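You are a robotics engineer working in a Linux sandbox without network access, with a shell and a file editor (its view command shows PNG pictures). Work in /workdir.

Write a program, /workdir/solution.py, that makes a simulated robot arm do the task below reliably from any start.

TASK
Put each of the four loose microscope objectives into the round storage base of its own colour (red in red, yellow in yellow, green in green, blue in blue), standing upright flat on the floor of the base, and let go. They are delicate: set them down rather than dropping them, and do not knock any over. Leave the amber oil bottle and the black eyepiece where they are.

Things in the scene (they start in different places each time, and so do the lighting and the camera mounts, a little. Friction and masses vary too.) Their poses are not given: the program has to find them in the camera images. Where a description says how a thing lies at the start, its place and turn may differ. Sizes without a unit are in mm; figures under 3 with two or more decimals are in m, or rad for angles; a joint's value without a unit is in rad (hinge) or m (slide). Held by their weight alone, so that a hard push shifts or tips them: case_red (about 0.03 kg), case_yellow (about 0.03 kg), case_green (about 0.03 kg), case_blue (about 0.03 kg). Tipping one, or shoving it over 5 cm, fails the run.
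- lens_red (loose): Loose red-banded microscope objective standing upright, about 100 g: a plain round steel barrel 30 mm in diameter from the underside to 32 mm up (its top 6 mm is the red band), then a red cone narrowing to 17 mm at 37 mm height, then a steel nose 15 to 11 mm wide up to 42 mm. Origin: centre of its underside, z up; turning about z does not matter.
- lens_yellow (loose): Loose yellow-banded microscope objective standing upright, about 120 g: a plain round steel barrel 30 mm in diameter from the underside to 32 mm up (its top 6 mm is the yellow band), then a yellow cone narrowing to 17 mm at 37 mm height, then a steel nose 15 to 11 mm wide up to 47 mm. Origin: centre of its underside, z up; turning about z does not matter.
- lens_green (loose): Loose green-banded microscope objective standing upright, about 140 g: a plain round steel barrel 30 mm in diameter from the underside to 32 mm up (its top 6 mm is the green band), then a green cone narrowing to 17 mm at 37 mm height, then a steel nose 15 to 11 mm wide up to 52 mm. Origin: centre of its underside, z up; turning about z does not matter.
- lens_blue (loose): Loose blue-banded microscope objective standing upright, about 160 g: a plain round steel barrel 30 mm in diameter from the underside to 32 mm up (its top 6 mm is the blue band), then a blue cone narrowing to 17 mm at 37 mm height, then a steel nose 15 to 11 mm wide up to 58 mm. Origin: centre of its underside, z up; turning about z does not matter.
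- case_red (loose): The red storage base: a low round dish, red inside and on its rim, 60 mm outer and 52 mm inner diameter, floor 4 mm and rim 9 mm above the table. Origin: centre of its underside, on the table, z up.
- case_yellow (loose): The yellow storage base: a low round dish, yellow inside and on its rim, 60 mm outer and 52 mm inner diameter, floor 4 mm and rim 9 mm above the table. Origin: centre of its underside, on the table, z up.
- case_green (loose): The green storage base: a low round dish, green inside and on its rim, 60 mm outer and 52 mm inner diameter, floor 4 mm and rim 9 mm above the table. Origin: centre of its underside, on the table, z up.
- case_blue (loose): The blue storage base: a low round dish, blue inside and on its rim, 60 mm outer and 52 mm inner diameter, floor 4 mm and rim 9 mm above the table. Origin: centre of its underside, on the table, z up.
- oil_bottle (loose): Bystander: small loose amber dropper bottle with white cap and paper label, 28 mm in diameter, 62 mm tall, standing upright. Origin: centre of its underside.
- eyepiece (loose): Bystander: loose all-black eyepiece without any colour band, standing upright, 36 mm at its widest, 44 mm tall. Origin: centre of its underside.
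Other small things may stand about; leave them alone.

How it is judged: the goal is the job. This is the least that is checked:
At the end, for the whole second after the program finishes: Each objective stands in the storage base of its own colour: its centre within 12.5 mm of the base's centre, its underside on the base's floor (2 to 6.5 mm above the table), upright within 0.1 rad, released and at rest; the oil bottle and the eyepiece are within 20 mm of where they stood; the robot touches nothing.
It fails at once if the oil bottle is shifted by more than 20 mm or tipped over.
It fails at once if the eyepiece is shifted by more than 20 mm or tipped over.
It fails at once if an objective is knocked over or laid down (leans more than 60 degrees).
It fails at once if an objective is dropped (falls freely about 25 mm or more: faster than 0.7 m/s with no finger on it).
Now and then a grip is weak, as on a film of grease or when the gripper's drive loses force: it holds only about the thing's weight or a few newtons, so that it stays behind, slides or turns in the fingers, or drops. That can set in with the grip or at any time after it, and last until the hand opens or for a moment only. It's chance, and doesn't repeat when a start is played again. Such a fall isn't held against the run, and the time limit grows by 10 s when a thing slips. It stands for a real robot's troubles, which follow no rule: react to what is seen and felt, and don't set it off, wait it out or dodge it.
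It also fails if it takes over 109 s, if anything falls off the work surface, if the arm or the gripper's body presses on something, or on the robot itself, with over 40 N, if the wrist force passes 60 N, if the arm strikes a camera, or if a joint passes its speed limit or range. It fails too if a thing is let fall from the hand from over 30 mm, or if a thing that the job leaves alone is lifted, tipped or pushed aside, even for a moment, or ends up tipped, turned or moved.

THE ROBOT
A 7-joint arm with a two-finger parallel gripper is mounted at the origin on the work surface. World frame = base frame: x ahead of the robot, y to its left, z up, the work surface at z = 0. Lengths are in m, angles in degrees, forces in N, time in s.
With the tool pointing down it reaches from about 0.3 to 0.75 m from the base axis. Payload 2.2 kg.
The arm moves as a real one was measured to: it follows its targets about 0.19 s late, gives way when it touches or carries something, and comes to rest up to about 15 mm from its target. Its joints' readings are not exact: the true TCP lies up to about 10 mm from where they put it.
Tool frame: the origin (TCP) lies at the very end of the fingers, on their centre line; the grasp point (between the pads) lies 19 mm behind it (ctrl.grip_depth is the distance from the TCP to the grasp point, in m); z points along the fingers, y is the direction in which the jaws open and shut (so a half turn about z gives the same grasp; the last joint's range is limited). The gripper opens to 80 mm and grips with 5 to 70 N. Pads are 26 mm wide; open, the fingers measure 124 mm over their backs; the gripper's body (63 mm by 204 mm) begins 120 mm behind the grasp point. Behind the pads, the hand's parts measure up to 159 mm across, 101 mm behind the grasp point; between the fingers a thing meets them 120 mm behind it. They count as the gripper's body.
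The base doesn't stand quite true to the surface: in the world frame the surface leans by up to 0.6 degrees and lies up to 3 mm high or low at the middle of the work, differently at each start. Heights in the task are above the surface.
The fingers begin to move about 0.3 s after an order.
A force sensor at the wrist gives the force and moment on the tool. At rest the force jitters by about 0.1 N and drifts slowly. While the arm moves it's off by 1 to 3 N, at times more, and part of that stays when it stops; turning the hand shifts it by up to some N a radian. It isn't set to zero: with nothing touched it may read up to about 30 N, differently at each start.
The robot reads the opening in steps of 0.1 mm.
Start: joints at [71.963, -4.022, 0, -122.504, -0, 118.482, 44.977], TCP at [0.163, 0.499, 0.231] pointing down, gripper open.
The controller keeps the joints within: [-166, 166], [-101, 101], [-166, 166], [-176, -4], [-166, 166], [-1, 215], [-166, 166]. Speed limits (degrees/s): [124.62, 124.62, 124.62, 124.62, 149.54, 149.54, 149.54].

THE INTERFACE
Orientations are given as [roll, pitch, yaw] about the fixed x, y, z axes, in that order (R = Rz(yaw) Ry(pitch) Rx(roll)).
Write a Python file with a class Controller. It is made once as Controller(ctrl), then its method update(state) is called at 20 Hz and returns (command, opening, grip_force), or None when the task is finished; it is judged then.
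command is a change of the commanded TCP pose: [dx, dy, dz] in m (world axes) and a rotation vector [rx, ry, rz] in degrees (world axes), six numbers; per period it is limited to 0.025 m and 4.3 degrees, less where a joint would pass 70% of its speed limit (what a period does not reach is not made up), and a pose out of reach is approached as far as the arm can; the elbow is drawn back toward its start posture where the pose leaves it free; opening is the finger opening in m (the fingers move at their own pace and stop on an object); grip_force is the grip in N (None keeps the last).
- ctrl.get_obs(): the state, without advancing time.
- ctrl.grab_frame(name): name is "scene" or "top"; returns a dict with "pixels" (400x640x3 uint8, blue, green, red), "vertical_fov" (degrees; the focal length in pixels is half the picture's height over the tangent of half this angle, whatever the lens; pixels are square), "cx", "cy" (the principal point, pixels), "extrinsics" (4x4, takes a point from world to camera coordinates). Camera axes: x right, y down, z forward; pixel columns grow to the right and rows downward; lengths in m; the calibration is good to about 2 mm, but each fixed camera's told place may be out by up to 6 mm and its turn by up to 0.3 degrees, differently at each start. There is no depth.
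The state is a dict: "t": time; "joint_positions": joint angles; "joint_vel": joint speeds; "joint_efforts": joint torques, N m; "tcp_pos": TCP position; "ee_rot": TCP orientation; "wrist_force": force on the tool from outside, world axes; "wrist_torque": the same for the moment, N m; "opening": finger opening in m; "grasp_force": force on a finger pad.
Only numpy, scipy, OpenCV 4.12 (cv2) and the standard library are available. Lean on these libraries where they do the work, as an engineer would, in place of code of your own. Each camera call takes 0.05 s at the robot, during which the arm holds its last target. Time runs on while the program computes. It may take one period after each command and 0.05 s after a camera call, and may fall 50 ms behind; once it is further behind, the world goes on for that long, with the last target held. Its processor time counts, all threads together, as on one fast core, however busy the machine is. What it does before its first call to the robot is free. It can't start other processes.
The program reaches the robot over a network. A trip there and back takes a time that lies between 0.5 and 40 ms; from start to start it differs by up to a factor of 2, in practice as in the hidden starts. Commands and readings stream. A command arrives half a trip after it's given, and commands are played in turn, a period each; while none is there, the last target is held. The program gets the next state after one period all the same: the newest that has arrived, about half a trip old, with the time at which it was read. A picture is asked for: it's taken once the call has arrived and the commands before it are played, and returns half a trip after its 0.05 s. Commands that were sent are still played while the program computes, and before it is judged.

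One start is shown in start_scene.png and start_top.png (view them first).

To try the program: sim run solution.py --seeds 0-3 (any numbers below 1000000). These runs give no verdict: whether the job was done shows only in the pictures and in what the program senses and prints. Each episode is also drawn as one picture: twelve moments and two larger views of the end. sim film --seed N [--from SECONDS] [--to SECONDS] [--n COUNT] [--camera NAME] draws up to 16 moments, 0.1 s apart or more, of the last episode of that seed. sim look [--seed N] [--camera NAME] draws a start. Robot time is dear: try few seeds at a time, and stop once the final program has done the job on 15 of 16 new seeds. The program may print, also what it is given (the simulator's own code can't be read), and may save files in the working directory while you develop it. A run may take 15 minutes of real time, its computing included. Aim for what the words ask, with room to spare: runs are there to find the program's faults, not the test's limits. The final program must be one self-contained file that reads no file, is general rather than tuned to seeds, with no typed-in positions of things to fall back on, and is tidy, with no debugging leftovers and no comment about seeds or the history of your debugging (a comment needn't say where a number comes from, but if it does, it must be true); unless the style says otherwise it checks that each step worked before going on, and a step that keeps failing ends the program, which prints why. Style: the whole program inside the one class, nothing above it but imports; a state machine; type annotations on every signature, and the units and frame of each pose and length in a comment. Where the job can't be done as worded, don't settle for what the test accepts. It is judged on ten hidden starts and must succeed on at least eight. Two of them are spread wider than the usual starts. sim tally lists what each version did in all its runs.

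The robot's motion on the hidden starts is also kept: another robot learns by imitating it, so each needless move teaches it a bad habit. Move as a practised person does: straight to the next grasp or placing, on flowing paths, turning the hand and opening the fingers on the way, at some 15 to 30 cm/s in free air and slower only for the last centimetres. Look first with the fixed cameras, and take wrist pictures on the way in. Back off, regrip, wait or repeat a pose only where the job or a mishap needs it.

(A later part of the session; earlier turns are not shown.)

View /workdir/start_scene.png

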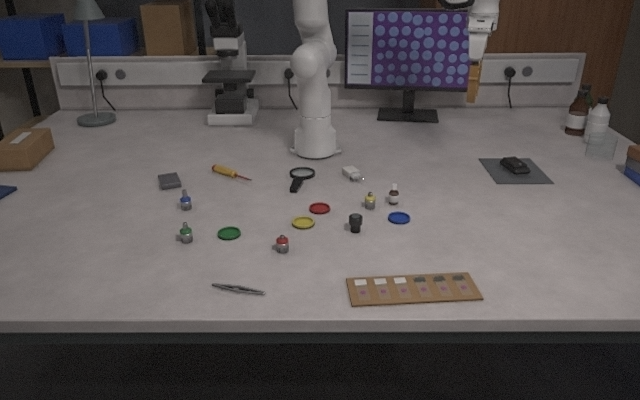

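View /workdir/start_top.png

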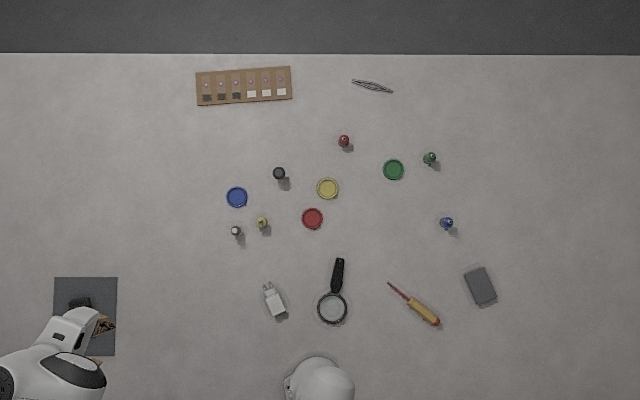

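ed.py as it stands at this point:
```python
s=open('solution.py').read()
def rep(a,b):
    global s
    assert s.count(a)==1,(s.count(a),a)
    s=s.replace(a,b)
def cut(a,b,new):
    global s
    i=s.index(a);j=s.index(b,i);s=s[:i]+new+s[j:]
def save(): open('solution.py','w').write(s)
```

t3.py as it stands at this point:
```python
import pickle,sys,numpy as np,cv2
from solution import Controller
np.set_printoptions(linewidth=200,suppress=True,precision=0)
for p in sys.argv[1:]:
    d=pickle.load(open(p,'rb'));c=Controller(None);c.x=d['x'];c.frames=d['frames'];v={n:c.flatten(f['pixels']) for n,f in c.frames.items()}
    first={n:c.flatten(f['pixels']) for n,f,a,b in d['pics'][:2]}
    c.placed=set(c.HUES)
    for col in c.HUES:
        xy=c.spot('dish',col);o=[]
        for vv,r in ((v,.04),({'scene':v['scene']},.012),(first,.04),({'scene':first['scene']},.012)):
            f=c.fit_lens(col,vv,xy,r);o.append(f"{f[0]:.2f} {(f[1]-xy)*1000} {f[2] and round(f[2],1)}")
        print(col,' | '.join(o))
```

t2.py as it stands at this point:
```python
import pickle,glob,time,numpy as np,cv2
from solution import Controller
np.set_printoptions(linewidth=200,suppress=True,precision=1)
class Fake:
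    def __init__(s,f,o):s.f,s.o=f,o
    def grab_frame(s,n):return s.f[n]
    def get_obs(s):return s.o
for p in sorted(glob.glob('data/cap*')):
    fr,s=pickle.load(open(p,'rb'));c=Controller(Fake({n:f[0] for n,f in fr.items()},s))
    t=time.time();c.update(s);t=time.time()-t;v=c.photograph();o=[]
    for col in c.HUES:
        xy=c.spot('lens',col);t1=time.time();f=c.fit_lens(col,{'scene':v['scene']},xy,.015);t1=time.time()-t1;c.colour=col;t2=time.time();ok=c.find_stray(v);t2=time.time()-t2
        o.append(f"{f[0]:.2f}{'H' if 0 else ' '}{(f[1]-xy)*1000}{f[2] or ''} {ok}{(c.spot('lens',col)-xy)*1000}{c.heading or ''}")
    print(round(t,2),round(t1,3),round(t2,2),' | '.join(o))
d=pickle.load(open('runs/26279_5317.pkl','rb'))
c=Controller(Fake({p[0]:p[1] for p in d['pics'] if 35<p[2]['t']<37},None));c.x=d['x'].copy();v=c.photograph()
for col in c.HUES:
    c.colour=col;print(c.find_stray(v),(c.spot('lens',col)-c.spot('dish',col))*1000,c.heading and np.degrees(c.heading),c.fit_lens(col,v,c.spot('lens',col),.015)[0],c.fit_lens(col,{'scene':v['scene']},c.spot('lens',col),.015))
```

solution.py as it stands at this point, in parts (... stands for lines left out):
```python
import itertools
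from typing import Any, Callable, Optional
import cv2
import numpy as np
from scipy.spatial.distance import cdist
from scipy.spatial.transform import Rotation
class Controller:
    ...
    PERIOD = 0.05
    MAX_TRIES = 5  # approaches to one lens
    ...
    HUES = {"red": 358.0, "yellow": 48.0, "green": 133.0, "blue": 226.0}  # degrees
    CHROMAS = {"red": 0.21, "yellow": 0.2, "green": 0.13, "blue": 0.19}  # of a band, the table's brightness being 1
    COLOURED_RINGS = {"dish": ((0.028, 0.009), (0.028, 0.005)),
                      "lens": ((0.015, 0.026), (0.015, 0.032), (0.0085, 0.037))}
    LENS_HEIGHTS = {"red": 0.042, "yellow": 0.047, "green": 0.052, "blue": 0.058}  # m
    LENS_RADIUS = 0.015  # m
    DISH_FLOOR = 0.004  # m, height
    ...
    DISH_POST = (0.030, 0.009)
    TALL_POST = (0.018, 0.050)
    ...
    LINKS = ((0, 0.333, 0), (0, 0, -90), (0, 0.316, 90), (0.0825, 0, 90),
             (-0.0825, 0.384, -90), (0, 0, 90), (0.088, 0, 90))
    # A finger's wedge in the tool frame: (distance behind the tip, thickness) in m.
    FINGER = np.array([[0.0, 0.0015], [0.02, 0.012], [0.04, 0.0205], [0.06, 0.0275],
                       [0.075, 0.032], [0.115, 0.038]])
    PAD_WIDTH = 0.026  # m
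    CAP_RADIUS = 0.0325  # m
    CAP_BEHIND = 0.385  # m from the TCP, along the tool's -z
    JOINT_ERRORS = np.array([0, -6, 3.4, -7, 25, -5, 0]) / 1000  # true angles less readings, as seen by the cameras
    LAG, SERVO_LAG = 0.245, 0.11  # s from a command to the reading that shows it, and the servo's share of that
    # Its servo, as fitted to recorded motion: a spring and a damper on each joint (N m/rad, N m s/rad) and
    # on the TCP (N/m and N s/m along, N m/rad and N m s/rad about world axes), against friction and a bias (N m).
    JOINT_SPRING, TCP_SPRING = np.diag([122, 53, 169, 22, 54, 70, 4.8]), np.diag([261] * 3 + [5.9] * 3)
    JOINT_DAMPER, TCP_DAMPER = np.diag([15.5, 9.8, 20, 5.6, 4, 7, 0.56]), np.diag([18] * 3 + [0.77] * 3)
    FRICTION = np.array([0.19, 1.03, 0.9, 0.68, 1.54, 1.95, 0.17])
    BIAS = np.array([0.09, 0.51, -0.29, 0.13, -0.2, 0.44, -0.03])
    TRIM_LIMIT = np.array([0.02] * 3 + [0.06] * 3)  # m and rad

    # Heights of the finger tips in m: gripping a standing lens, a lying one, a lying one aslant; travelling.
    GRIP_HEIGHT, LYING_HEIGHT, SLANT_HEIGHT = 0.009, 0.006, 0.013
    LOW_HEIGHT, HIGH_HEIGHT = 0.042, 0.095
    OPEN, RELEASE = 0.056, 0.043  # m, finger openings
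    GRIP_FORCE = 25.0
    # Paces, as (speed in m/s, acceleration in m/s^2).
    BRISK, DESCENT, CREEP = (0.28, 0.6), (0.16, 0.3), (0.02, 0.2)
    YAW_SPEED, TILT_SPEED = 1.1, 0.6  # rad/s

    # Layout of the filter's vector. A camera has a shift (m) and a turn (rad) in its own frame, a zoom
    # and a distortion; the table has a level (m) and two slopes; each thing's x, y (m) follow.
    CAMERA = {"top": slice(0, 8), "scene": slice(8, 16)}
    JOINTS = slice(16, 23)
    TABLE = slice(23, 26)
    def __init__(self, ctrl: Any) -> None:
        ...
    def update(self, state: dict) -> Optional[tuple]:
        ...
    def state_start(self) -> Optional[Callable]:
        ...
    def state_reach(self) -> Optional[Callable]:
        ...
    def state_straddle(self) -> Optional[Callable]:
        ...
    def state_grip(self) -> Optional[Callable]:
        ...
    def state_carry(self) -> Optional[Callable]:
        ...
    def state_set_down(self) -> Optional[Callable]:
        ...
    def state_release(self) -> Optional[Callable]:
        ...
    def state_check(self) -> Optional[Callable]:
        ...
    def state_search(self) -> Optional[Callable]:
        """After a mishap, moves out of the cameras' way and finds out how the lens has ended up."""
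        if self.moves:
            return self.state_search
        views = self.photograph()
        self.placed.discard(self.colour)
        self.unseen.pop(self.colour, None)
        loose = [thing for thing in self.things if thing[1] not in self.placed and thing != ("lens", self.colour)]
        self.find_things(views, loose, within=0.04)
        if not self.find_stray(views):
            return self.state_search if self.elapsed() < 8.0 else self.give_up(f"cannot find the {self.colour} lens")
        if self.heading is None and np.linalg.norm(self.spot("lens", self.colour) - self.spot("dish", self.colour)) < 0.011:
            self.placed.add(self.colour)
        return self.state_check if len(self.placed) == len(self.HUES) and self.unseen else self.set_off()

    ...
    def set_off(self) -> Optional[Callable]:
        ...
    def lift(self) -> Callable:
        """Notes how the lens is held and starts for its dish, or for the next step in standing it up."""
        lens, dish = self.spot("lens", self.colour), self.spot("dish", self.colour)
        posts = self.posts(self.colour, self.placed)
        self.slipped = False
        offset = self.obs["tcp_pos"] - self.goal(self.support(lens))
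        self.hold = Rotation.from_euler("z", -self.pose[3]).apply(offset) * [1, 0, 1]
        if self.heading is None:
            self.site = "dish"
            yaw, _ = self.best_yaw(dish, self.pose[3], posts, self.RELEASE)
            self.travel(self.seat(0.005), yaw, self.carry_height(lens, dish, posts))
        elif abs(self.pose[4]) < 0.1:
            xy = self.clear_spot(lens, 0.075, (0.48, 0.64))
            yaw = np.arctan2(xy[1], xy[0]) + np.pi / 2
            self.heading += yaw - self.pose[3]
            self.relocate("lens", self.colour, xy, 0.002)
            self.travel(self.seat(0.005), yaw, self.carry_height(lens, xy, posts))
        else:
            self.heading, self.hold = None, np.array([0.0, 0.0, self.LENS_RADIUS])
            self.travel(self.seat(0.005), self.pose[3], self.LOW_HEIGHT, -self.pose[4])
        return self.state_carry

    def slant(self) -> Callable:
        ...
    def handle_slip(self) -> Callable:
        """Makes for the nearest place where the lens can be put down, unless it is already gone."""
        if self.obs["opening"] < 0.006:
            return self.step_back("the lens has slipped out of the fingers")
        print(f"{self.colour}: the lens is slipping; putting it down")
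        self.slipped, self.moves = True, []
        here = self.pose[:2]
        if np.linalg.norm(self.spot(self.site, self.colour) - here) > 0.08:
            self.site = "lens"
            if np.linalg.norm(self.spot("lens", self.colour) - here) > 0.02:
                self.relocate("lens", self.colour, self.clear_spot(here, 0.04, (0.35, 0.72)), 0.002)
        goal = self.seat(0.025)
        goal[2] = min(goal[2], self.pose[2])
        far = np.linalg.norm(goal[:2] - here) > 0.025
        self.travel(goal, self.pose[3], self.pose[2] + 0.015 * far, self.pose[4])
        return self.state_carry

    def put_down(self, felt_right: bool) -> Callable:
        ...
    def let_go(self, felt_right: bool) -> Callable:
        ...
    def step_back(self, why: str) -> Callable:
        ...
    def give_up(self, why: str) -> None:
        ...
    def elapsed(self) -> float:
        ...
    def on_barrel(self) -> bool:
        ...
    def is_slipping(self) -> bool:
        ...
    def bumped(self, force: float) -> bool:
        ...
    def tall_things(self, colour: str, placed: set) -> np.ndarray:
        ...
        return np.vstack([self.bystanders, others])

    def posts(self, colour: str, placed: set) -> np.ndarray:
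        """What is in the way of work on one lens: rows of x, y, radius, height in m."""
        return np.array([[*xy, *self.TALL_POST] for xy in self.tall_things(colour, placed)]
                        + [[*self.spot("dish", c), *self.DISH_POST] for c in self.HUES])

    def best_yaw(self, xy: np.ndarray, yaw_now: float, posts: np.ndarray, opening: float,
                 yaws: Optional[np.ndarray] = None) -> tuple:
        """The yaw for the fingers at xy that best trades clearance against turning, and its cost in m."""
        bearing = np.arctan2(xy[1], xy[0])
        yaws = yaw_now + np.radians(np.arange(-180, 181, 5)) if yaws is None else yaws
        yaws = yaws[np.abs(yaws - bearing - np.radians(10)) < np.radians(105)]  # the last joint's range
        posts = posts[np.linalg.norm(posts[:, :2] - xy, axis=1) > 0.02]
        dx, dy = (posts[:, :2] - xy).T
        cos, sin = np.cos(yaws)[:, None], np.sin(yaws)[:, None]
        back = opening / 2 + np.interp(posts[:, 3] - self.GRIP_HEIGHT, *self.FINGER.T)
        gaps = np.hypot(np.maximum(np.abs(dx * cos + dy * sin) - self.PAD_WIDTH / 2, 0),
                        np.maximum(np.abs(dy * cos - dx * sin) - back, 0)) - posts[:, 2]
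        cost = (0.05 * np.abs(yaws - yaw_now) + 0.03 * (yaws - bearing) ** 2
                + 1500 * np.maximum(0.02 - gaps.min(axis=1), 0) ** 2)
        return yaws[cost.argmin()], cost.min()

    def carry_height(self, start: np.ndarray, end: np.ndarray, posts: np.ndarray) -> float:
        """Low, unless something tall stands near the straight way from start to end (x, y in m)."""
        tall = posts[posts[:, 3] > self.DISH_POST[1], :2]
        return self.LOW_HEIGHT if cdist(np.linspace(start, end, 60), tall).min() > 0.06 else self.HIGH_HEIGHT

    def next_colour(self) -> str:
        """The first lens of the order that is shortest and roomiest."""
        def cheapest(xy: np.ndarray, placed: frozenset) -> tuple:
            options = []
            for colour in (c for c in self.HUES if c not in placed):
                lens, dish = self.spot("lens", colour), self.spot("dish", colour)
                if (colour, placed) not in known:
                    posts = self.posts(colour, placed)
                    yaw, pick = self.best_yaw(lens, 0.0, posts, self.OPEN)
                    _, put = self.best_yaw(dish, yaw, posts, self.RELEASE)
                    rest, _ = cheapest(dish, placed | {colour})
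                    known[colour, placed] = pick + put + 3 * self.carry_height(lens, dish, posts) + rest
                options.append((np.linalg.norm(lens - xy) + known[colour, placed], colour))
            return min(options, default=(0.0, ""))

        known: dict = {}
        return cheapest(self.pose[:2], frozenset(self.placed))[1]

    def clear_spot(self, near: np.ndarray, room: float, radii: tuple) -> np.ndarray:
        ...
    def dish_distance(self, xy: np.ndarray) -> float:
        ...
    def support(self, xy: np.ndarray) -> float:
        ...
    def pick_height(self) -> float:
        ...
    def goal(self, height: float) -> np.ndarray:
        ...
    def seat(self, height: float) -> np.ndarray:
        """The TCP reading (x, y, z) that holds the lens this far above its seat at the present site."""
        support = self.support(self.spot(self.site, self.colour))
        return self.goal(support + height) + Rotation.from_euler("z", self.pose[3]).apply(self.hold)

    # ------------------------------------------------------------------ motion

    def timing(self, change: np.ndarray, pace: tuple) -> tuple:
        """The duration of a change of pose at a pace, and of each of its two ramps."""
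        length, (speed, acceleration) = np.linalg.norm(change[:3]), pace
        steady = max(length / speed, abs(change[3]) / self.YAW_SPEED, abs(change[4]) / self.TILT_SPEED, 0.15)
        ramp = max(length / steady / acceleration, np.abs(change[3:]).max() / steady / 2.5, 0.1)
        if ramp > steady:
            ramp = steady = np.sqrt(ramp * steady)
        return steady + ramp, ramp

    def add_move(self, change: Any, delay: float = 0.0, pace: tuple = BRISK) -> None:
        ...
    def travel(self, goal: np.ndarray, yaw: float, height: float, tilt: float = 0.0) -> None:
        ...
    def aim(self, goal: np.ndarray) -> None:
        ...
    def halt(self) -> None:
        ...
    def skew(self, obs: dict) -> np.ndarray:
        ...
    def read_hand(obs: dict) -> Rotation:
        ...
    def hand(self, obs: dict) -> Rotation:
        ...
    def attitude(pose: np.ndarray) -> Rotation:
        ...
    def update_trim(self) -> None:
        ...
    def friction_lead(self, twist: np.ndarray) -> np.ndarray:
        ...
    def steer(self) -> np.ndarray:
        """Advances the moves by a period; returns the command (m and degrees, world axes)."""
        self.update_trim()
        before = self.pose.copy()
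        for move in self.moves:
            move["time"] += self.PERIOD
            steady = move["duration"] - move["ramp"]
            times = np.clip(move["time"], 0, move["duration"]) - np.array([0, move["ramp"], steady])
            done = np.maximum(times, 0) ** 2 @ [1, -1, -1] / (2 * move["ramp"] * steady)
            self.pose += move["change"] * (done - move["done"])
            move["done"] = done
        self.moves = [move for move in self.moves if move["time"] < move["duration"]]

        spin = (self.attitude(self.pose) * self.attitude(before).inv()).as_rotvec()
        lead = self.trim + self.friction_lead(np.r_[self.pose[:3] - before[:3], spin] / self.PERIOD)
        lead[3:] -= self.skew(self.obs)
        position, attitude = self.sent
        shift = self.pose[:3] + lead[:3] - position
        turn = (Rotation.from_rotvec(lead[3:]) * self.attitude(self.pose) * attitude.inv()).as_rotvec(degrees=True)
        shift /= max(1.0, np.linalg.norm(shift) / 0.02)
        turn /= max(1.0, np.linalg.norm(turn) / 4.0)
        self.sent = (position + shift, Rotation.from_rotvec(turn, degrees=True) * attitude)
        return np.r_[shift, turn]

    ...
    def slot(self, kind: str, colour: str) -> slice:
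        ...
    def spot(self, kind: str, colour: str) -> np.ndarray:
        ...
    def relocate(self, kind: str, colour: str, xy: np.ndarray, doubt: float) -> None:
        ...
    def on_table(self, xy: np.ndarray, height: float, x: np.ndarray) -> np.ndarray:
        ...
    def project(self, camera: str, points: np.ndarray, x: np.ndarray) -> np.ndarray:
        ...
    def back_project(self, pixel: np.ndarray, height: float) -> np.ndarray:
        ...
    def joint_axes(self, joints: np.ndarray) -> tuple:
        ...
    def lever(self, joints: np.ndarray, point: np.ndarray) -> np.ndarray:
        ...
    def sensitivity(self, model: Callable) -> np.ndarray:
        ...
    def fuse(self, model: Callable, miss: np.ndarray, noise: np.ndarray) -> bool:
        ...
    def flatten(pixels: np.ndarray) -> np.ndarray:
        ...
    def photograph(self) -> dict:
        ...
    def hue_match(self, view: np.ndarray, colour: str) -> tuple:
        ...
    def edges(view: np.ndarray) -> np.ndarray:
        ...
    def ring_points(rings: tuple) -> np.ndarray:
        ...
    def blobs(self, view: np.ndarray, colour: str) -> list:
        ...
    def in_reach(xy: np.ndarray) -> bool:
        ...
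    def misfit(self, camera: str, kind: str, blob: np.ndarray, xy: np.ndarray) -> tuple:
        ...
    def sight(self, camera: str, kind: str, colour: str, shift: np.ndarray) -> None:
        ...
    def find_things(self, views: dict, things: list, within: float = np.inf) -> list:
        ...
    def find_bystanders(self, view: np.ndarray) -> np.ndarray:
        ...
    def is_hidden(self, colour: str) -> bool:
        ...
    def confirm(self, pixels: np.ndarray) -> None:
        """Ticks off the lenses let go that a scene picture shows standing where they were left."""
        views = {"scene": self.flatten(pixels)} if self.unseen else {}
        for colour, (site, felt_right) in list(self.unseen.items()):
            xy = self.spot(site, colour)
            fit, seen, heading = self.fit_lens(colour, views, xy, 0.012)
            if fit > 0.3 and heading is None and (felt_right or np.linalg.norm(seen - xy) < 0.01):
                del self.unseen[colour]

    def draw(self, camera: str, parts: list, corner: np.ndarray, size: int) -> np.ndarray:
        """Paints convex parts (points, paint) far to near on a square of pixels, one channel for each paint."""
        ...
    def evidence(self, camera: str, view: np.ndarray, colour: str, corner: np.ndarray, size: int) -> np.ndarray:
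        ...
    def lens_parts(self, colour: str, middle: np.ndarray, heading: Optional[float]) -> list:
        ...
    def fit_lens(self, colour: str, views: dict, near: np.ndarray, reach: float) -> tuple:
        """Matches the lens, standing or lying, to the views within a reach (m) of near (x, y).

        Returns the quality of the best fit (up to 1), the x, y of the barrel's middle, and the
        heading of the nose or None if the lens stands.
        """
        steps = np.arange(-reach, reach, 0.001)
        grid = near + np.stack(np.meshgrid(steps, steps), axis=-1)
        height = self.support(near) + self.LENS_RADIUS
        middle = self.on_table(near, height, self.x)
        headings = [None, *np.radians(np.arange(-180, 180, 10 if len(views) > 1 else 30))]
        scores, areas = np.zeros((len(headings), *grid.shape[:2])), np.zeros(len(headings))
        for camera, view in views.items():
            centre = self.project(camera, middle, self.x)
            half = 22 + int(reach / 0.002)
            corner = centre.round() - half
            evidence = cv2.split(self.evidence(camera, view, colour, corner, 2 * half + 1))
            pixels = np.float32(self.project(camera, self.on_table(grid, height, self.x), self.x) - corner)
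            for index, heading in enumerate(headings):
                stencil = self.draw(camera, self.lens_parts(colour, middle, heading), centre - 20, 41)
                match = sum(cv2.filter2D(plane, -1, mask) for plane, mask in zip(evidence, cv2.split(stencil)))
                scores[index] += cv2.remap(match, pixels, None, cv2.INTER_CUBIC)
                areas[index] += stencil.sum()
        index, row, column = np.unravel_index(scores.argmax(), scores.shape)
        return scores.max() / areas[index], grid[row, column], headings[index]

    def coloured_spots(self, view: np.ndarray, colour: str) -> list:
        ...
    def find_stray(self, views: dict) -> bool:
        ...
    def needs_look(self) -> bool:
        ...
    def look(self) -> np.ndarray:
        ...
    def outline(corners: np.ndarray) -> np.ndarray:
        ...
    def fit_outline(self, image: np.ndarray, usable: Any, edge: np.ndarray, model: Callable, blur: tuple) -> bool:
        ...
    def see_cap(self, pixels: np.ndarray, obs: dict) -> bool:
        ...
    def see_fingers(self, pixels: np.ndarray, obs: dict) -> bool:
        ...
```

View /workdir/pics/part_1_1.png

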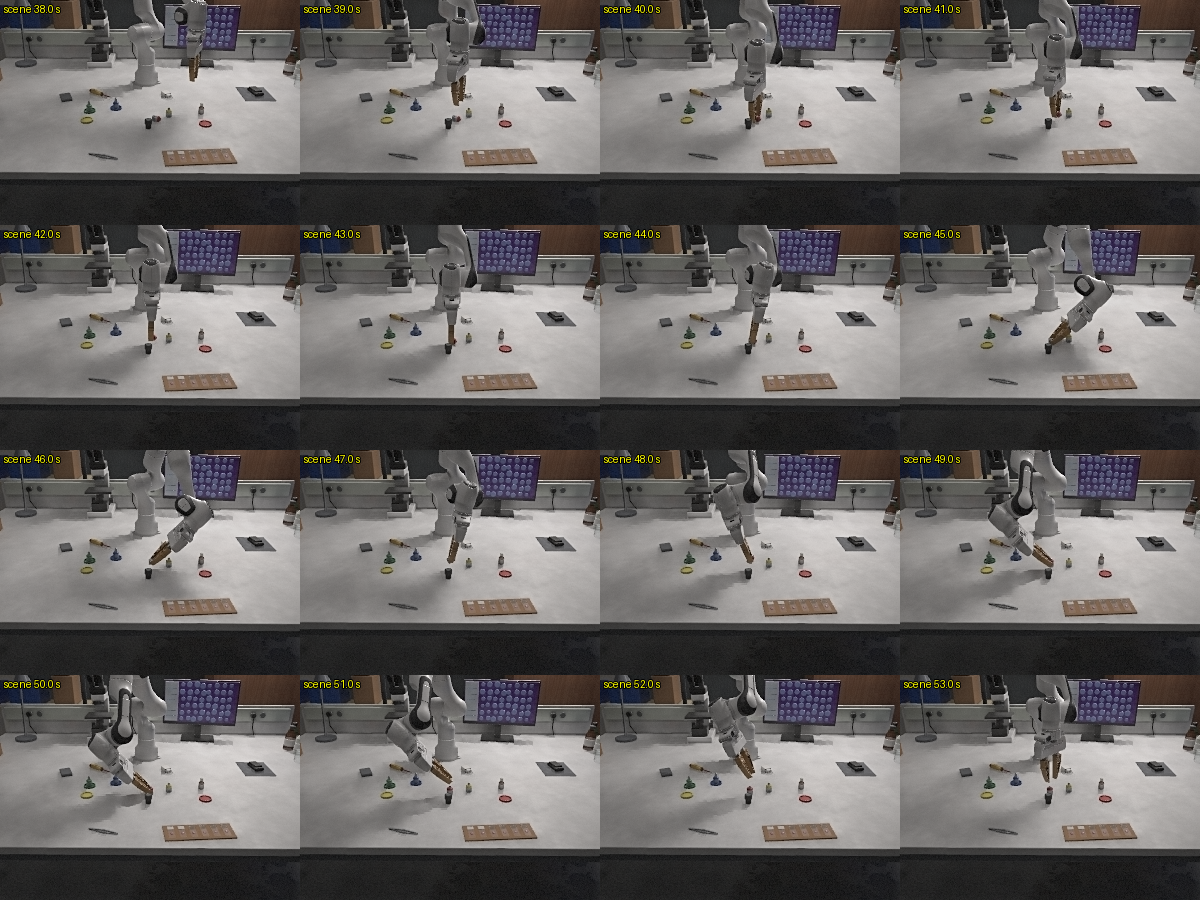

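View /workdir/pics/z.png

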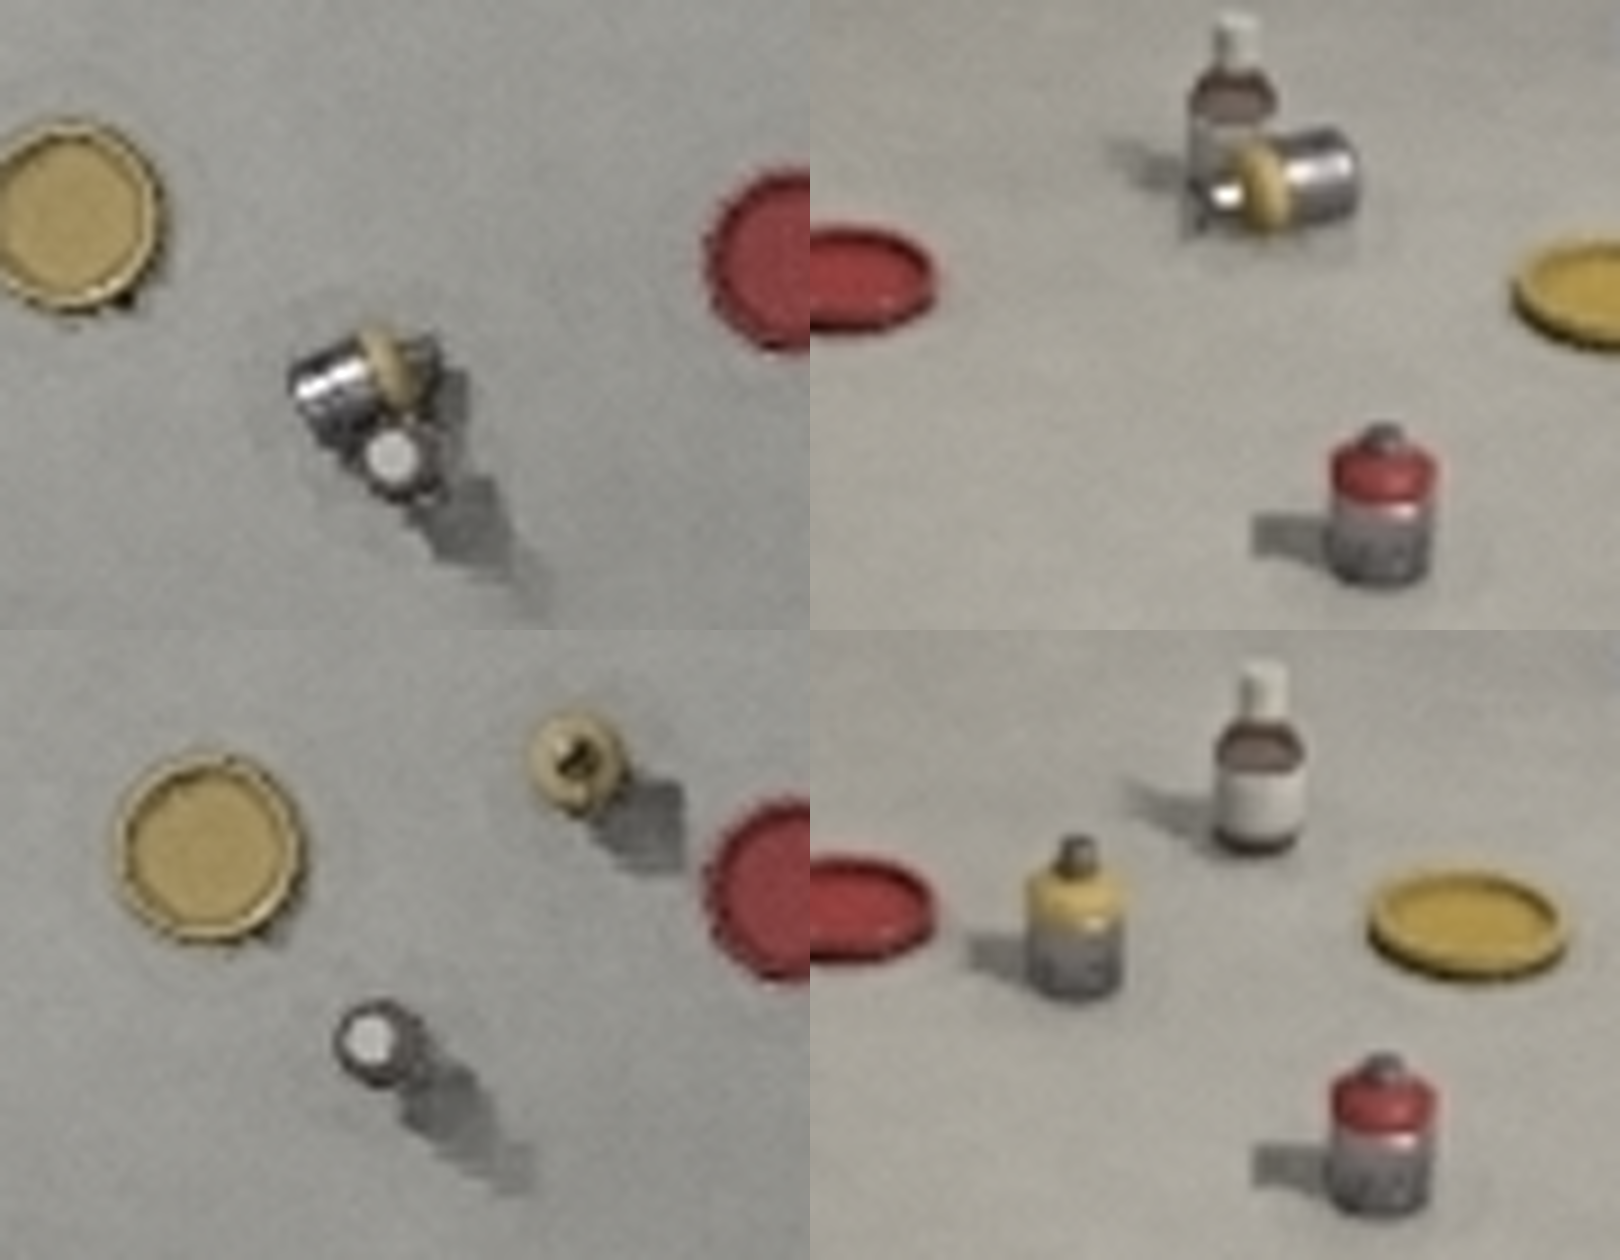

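```bash
cd /workdir; python3 - <<'E'
from ed import *
rep("within=0.04","within=0.07")
rep("LAG, SERVO_LAG = 0.245, 0.11","LAG, SERVO_LAG = 0.275, 0.11")
rep("0.009, 0.006, 0.013","0.009, 0.007, 0.014")
rep("    BRISK, DESCENT, CREEP = (0.28, 0.6),","    BRISK, CARRY, DESCENT, CREEP = (0.28, 0.6), (0.23, 0.5),")
cut("    def best_yaw(","    def next_colour",'''    def gaps(self, xy: np.ndarray, yaw: np.ndarray, posts: np.ndarray, opening: float, height: float) -> np.ndarray:
        """The least gap (m) between the posts and the fingers, for each of an array of places and yaws."""
        dx, dy = np.moveaxis(posts[:, :2] - xy[..., None, :], -1, 0)
        cos, sin = np.cos(yaw)[..., None], np.sin(yaw)[..., None]
        back = opening / 2 + np.interp(posts[:, 3] - height, *self.FINGER.T)
        return (np.hypot(np.maximum(np.abs(dx * cos + dy * sin) - self.LENS_RADIUS, 0),
                         np.maximum(np.abs(dy * cos - dx * sin) - back, 0)) - posts[:, 2]).min(axis=-1)

    def best_yaw(self, xy: np.ndarray, yaw_now: float, posts: np.ndarray, opening: float,
                 yaws: Optional[np.ndarray] = None) -> tuple:
        """The yaw for the fingers at xy that best trades clearance against turning, and its cost in m."""
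        bearing = np.arctan2(xy[1], xy[0])
        yaws = yaw_now + np.radians(np.arange(-180, 181, 5)) if yaws is None else yaws
        yaws = yaws[np.abs(yaws - bearing - np.radians(10)) < np.radians(105)]  # the last joint's range
        posts = posts[np.linalg.norm(posts[:, :2] - xy, axis=1) > 0.02]
        lack = np.maximum(0.02 - self.gaps(xy, yaws, posts, opening, self.GRIP_HEIGHT), 0)
        cost = 0.05 * np.abs(yaws - yaw_now) + 0.03 * (yaws - bearing) ** 2 + 1500 * lack ** 2
        return yaws[cost.argmin()], cost.min()

    def route(self, start: np.ndarray, end: np.ndarray, yaws: tuple, posts: np.ndarray) -> tuple:
        """How to carry a lens from start to end (x, y): low, bowing round tall things if it can, else over them.

        Returns the height of the finger tips and how far the way's middle is bowed (x, y), in m.
        """
        share = np.linspace(0, 1, 40)
        way = end - start
        side = np.array([-way[1], way[0]]) / max(np.linalg.norm(way), 0.25)
        bows = np.outer(sorted(np.linspace(-0.1, 0.1, 21), key=abs), side)
        paths = start + np.outer(share, way) + bows[:, None] * (4 * share * (1 - share))[:, None]
        tall = posts[posts[:, 3] > self.DISH_POST[1]]
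        gaps = self.gaps(paths, np.interp(share, [0, 1], yaws), tall, 2 * self.LENS_RADIUS, 0.025)
        radii = np.linalg.norm(paths[:, 5:-5], axis=2)
        free = (gaps.min(axis=1) > 0.017) & (radii.min(axis=1) > 0.33) & (radii.max(axis=1) < 0.75)
        return (self.LOW_HEIGHT, bows[free.argmax()]) if free.any() else (self.HIGH_HEIGHT, np.zeros(2))

''')
rep('''                    _, put = self.best_yaw(dish, yaw, posts, self.RELEASE)
''','''                    last_yaw, put = self.best_yaw(dish, yaw, posts, self.RELEASE)
                    height, bow = self.route(lens, dish, (yaw, last_yaw), posts)
''')
rep("pick + put + 3 * self.carry_height(lens, dish, posts) + rest","pick + put + 5 * height + np.linalg.norm(bow) + rest")
rep('''            self.travel(self.seat(0.005), yaw, self.carry_height(lens, dish, posts))''','''            self.travel(self.seat(0.005), yaw, *self.route(lens, dish, (self.pose[3], yaw), posts))''')
rep('''self.travel(self.seat(0.005), yaw, self.carry_height(lens, xy, posts))''','''self.travel(self.seat(0.005), yaw, self.HIGH_HEIGHT)''')
rep('''            self.heading, self.hold = None, np.array([0.0, 0.0, self.LENS_RADIUS])
            self.travel(self.seat(0.005), self.pose[3], self.LOW_HEIGHT, -self.pose[4])''','''            middle = np.array([0.0, 0.0, self.LENS_RADIUS])
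            self.heading, self.hold = None, middle + Rotation.from_euler("y", -2 * self.pose[4]).apply(self.hold - middle)
            self.travel(self.seat(0.005), self.pose[3], self.LOW_HEIGHT, tilt=-self.pose[4])''')
rep("self.pose[2] + 0.015 * far, self.pose[4])","self.pose[2] + 0.015 * far, tilt=self.pose[4])")
cut("    def timing(","    def aim(",'''    def timing(self, change: np.ndarray, pace: tuple, bow: Any = (0, 0)) -> tuple:
        """The duration of a change of pose at a pace, and of each of its two ramps."""
        length, (speed, acceleration) = np.hypot(np.linalg.norm(change[:3]), 3 * np.linalg.norm(bow)), pace
        steady = max(length / speed, abs(change[3]) / self.YAW_SPEED, abs(change[4]) / self.TILT_SPEED, 0.15)
        ramp = max(length / steady / acceleration, np.abs(change[3:]).max() / steady / 2.5, 0.1)
        if ramp > steady:
            ramp = steady = np.sqrt(ramp * steady)
        return steady + ramp, ramp

    def add_move(self, change: Any, delay: float = 0.0, pace: tuple = BRISK, bow: Any = (0, 0)) -> None:
        """Adds a smooth change of pose on top of those under way; its middle is bowed by (x, y) in m."""
        change = np.array(change, float)
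        duration, ramp = self.timing(change, pace, bow)
        self.moves.append({"change": change, "bow": np.array([*bow, 0, 0, 0]), "time": -delay, "done": 0.0,
                           "duration": duration, "ramp": ramp})

    def travel(self, goal: np.ndarray, yaw: float, height: float, bow: Any = (0, 0), tilt: float = 0.0) -> None:
        """Starts an arc to the goal (x, y, z) that crosses at this height and is vertical at both ends."""
        level = max(self.on_table(goal[:2], height, self.x)[2], min(goal[2], self.pose[2]))
        up = np.array([0, 0, max(level - self.pose[2], 0), 0, 0])
        down = np.array([0, 0, min(goal[2] - level, 0), 0, 0])
        across = np.array([*goal, yaw, tilt]) - self.pose - up - down
        pace = self.BRISK if self.opening > 0 else self.CARRY
        start = 0.55 * self.timing(up, pace)[0] if up[2] > 0.005 else 0.0
        overlap = 0.0 if self.needs_look() else min(0.3, -6 * down[2])
        self.add_move(up, 0.0, pace)
        self.add_move(across, start, pace, bow)
        self.add_move(down, start + self.timing(across, pace, bow)[0] - overlap, self.DESCENT)
        self.forces = []

''')
rep('''            self.pose += move["change"] * (done - move["done"])
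''','''            self.pose += (move["change"] + 4 * move["bow"] * (1 - done - move["done"])) * (done - move["done"])
''')
rep('''                del self.unseen[colour]
''','''                del self.unseen[colour]
                if site == "lens":  # from the front, x is seen less well than y
                    self.x[self.slot(site, colour)] += (seen - xy) * [0.5, 0.9]
''')
rep('''        index, row, column = np.unravel_index(scores.argmax(), scores.shape)
        return scores.max() / areas[index], grid''','''        scores /= areas[:, None, None]
        index, row, column = np.unravel_index(scores.argmax(), scores.shape)
        return scores.max(), grid''')
save()
E
python3 t3.py runs/268* runs/270* runs/27460* | cut -c1-60 | grep -v "None | .* None |"; python3 t2.py | cut -c1-200| grep -E "\][-0-9]|False|^True"; cat > t4.py <<'E'
import pickle,glob,numpy as np,time
from solution import Controller
np.set_printoptions(linewidth=200,suppress=True,precision=3)
class F:
    def grab_frame(s,n):return s.f[n]
d=pickle.load(open(glob.glob('runs/27427*')[0],'rb'));f=F();f.f={n:fr for n,fr,a,b in d['pics'][:2]};c=Controller(f);c.update(d['log'][0][0]);f.f=d['frames'];c.moves=[];c.colour='yellow';c.state_search();print(c.spot('lens','yellow'),np.degrees(c.heading),c.spot('dish','yellow'))
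H=[]
for p in sorted(glob.glob('data/cap*')):
    fr,s=pickle.load(open(p,'rb'));f.f={n:x[0] for n,x in fr.items()};c=Controller(f);c.update(s);o=[]
    for k in range(4):
        t=time.time();col=c.next_colour();t=time.time()-t;P=c.posts(col,c.placed);a,b=c.spot('lens',col),c.spot('dish',col);y0,_=c.best_yaw(a,c.pose[3],P,c.OPEN);y1,_=c.best_yaw(b,y0,P,c.RELEASE);h,bow=c.route(a,b,(y0,y1),P)
        g=lambda xy,y,op:c.gaps(xy,np.array(y),P[np.linalg.norm(P[:,:2]-xy,axis=1)>.02],op,.009)*1000
        o.append(f"{'HIGH' if h>.05 else round(np.linalg.norm(bow)*1000)}/{np.linalg.norm(a-b)*1000:.0f} y{np.degrees(y0):.0f},{np.degrees(y1):.0f} g{g(a,y0,c.OPEN):.0f},{g(b,y1,c.RELEASE):.0f}"+(f" {t:.3f}" if k==0 else ''));c.placed.add(col);c.pose[:2]=b;c.pose[3]=y1
    print(' | '.join(o))
E
python3 t4.py
```

```text
True [-3.  1.] None 0.35975090409655375 (np.float64(0.5313009587428215), array([ 0.6, -0.1]), None)
True [-2. -2.] None 0.37292036524269456 (np.float64(0.5087319528449497), array([0.5, 0. ]), None)
True [-5. -3.] None 0.3683252652441937 (np.float64(0.6096338178047823), array([0.4, 0.2]), None)
True [ 151. -464.] 100.0 0.3272558834356714 (np.float64(0.30276629086349155), array([ 0.5, -0.2]), np.float64(1.5707963267948966))
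[0.48  0.166] -70.0 [0.533 0.256]
42/209 y57,52 g26,57 0.025 | 40/666 y17,17 g98,42 | 0/193 y17,17 g63,66 | HIGH/642 y17,17 g173,35
15/189 y57,37 g59,38 0.025 | 60/417 y17,17 g73,54 | 90/565 y17,17 g57,35 | 0/347 y17,17 g23,28
0/124 y72,67 g44,68 0.026 | 0/283 y37,37 g27,59 | 0/210 y-33,-33 g20,106 | HIGH/499 y-33,-13 g133,98
HIGH/525 y72,22 g29,70 0.024 | 10/360 y22,7 g24,20 | 76/237 y-3,-3 g18,30 | 0/268 y-3,-3 g85,83
0/610 y17,17 g42,66 0.026 | 29/244 y17,17 g106,38 | 0/246 y17,17 g32,31 | 0/411 y17,17 g27,64
50/497 y72,42 g138,86 0.023 | 0/301 y62,32 g20,82 | HIGH/269 y32,32 g30,49 | 0/111 y32,17 g37,127
HIGH/608 y72,17 g137,67 0.023 | 0/215 y17,17 g71,85 | 5/121 y17,17 g34,39 | 0/286 y17,17 g110,105
0/231 y57,27 g20,84 0.017 | 60/409 y27,22 g88,58 | 0/385 y22,22 g92,41 | 30/585 y22,17 g37,60
0/436 y72,52 g109,46 0.026 | 0/153 y-23,-23 g20,41 | 0/290 y-23,-23 g44,40 | HIGH/555 y-18,-18 g150,42
0/208 y72,72 g146,121 0.023 | 8/209 y62,42 g47,20 | 0/138 y27,27 g31,41 | 20/282 y27,27 g85,88
0/107 y52,52 g48,63 0.026 | 20/488 y17,17 g17,113 | HIGH/496 y22,17 g19,91 | 0/166 y17,17 g106,59
0/424 y72,32 g69,98 0.022 | 0/126 y32,32 g25,100 | 0/239 y32,32 g88,71 | HIGH/719 y32,12 g59,68
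40/513 y37,37 g21,146 0.023 | 0/124 y37,37 g28,56 | 0/221 y37,37 g75,70 | 0/301 y37,7 g64,210
0/147 y72,52 g18,78 0.027 | 0/122 y47,32 g49,36 | HIGH/393 y32,32 g32,42 | 0/418 y32,12 g77,77
0/398 y22,22 g56,50 0.024 | 0/376 y22,22 g71,45 | 0/105 y22,22 g51,33 | 90/515 y17,17 g212,47
0/460 y72,32 g43,95 0.026 | 0/193 y22,22 g110,38 | 0/348 y22,22 g86,101 | 0/204 y22,22 g91,86
0/108 y67,67 g48,78 0.026 | 0/123 y27,27 g34,27 | 30/348 y27,7 g23,82 | 70/532 y7,7 g54,86
0/120 y72,72 g58,108 0.026 | HIGH/200 y42,42 g20,56 | 0/157 y42,37 g51,100 | 50/765 y12,12 g66,109
0/153 y62,62 g72,45 0.024 | 10/418 y62,47 g40,30 | 4/99 y47,42 g21,22 | 10/282 y27,27 g18,50
20/445 y72,32 g73,45 0.022 | 0/97 y32,32 g35,41 | HIGH/474 y32,27 g23,58 | 30/448 y27,12 g61,100
```

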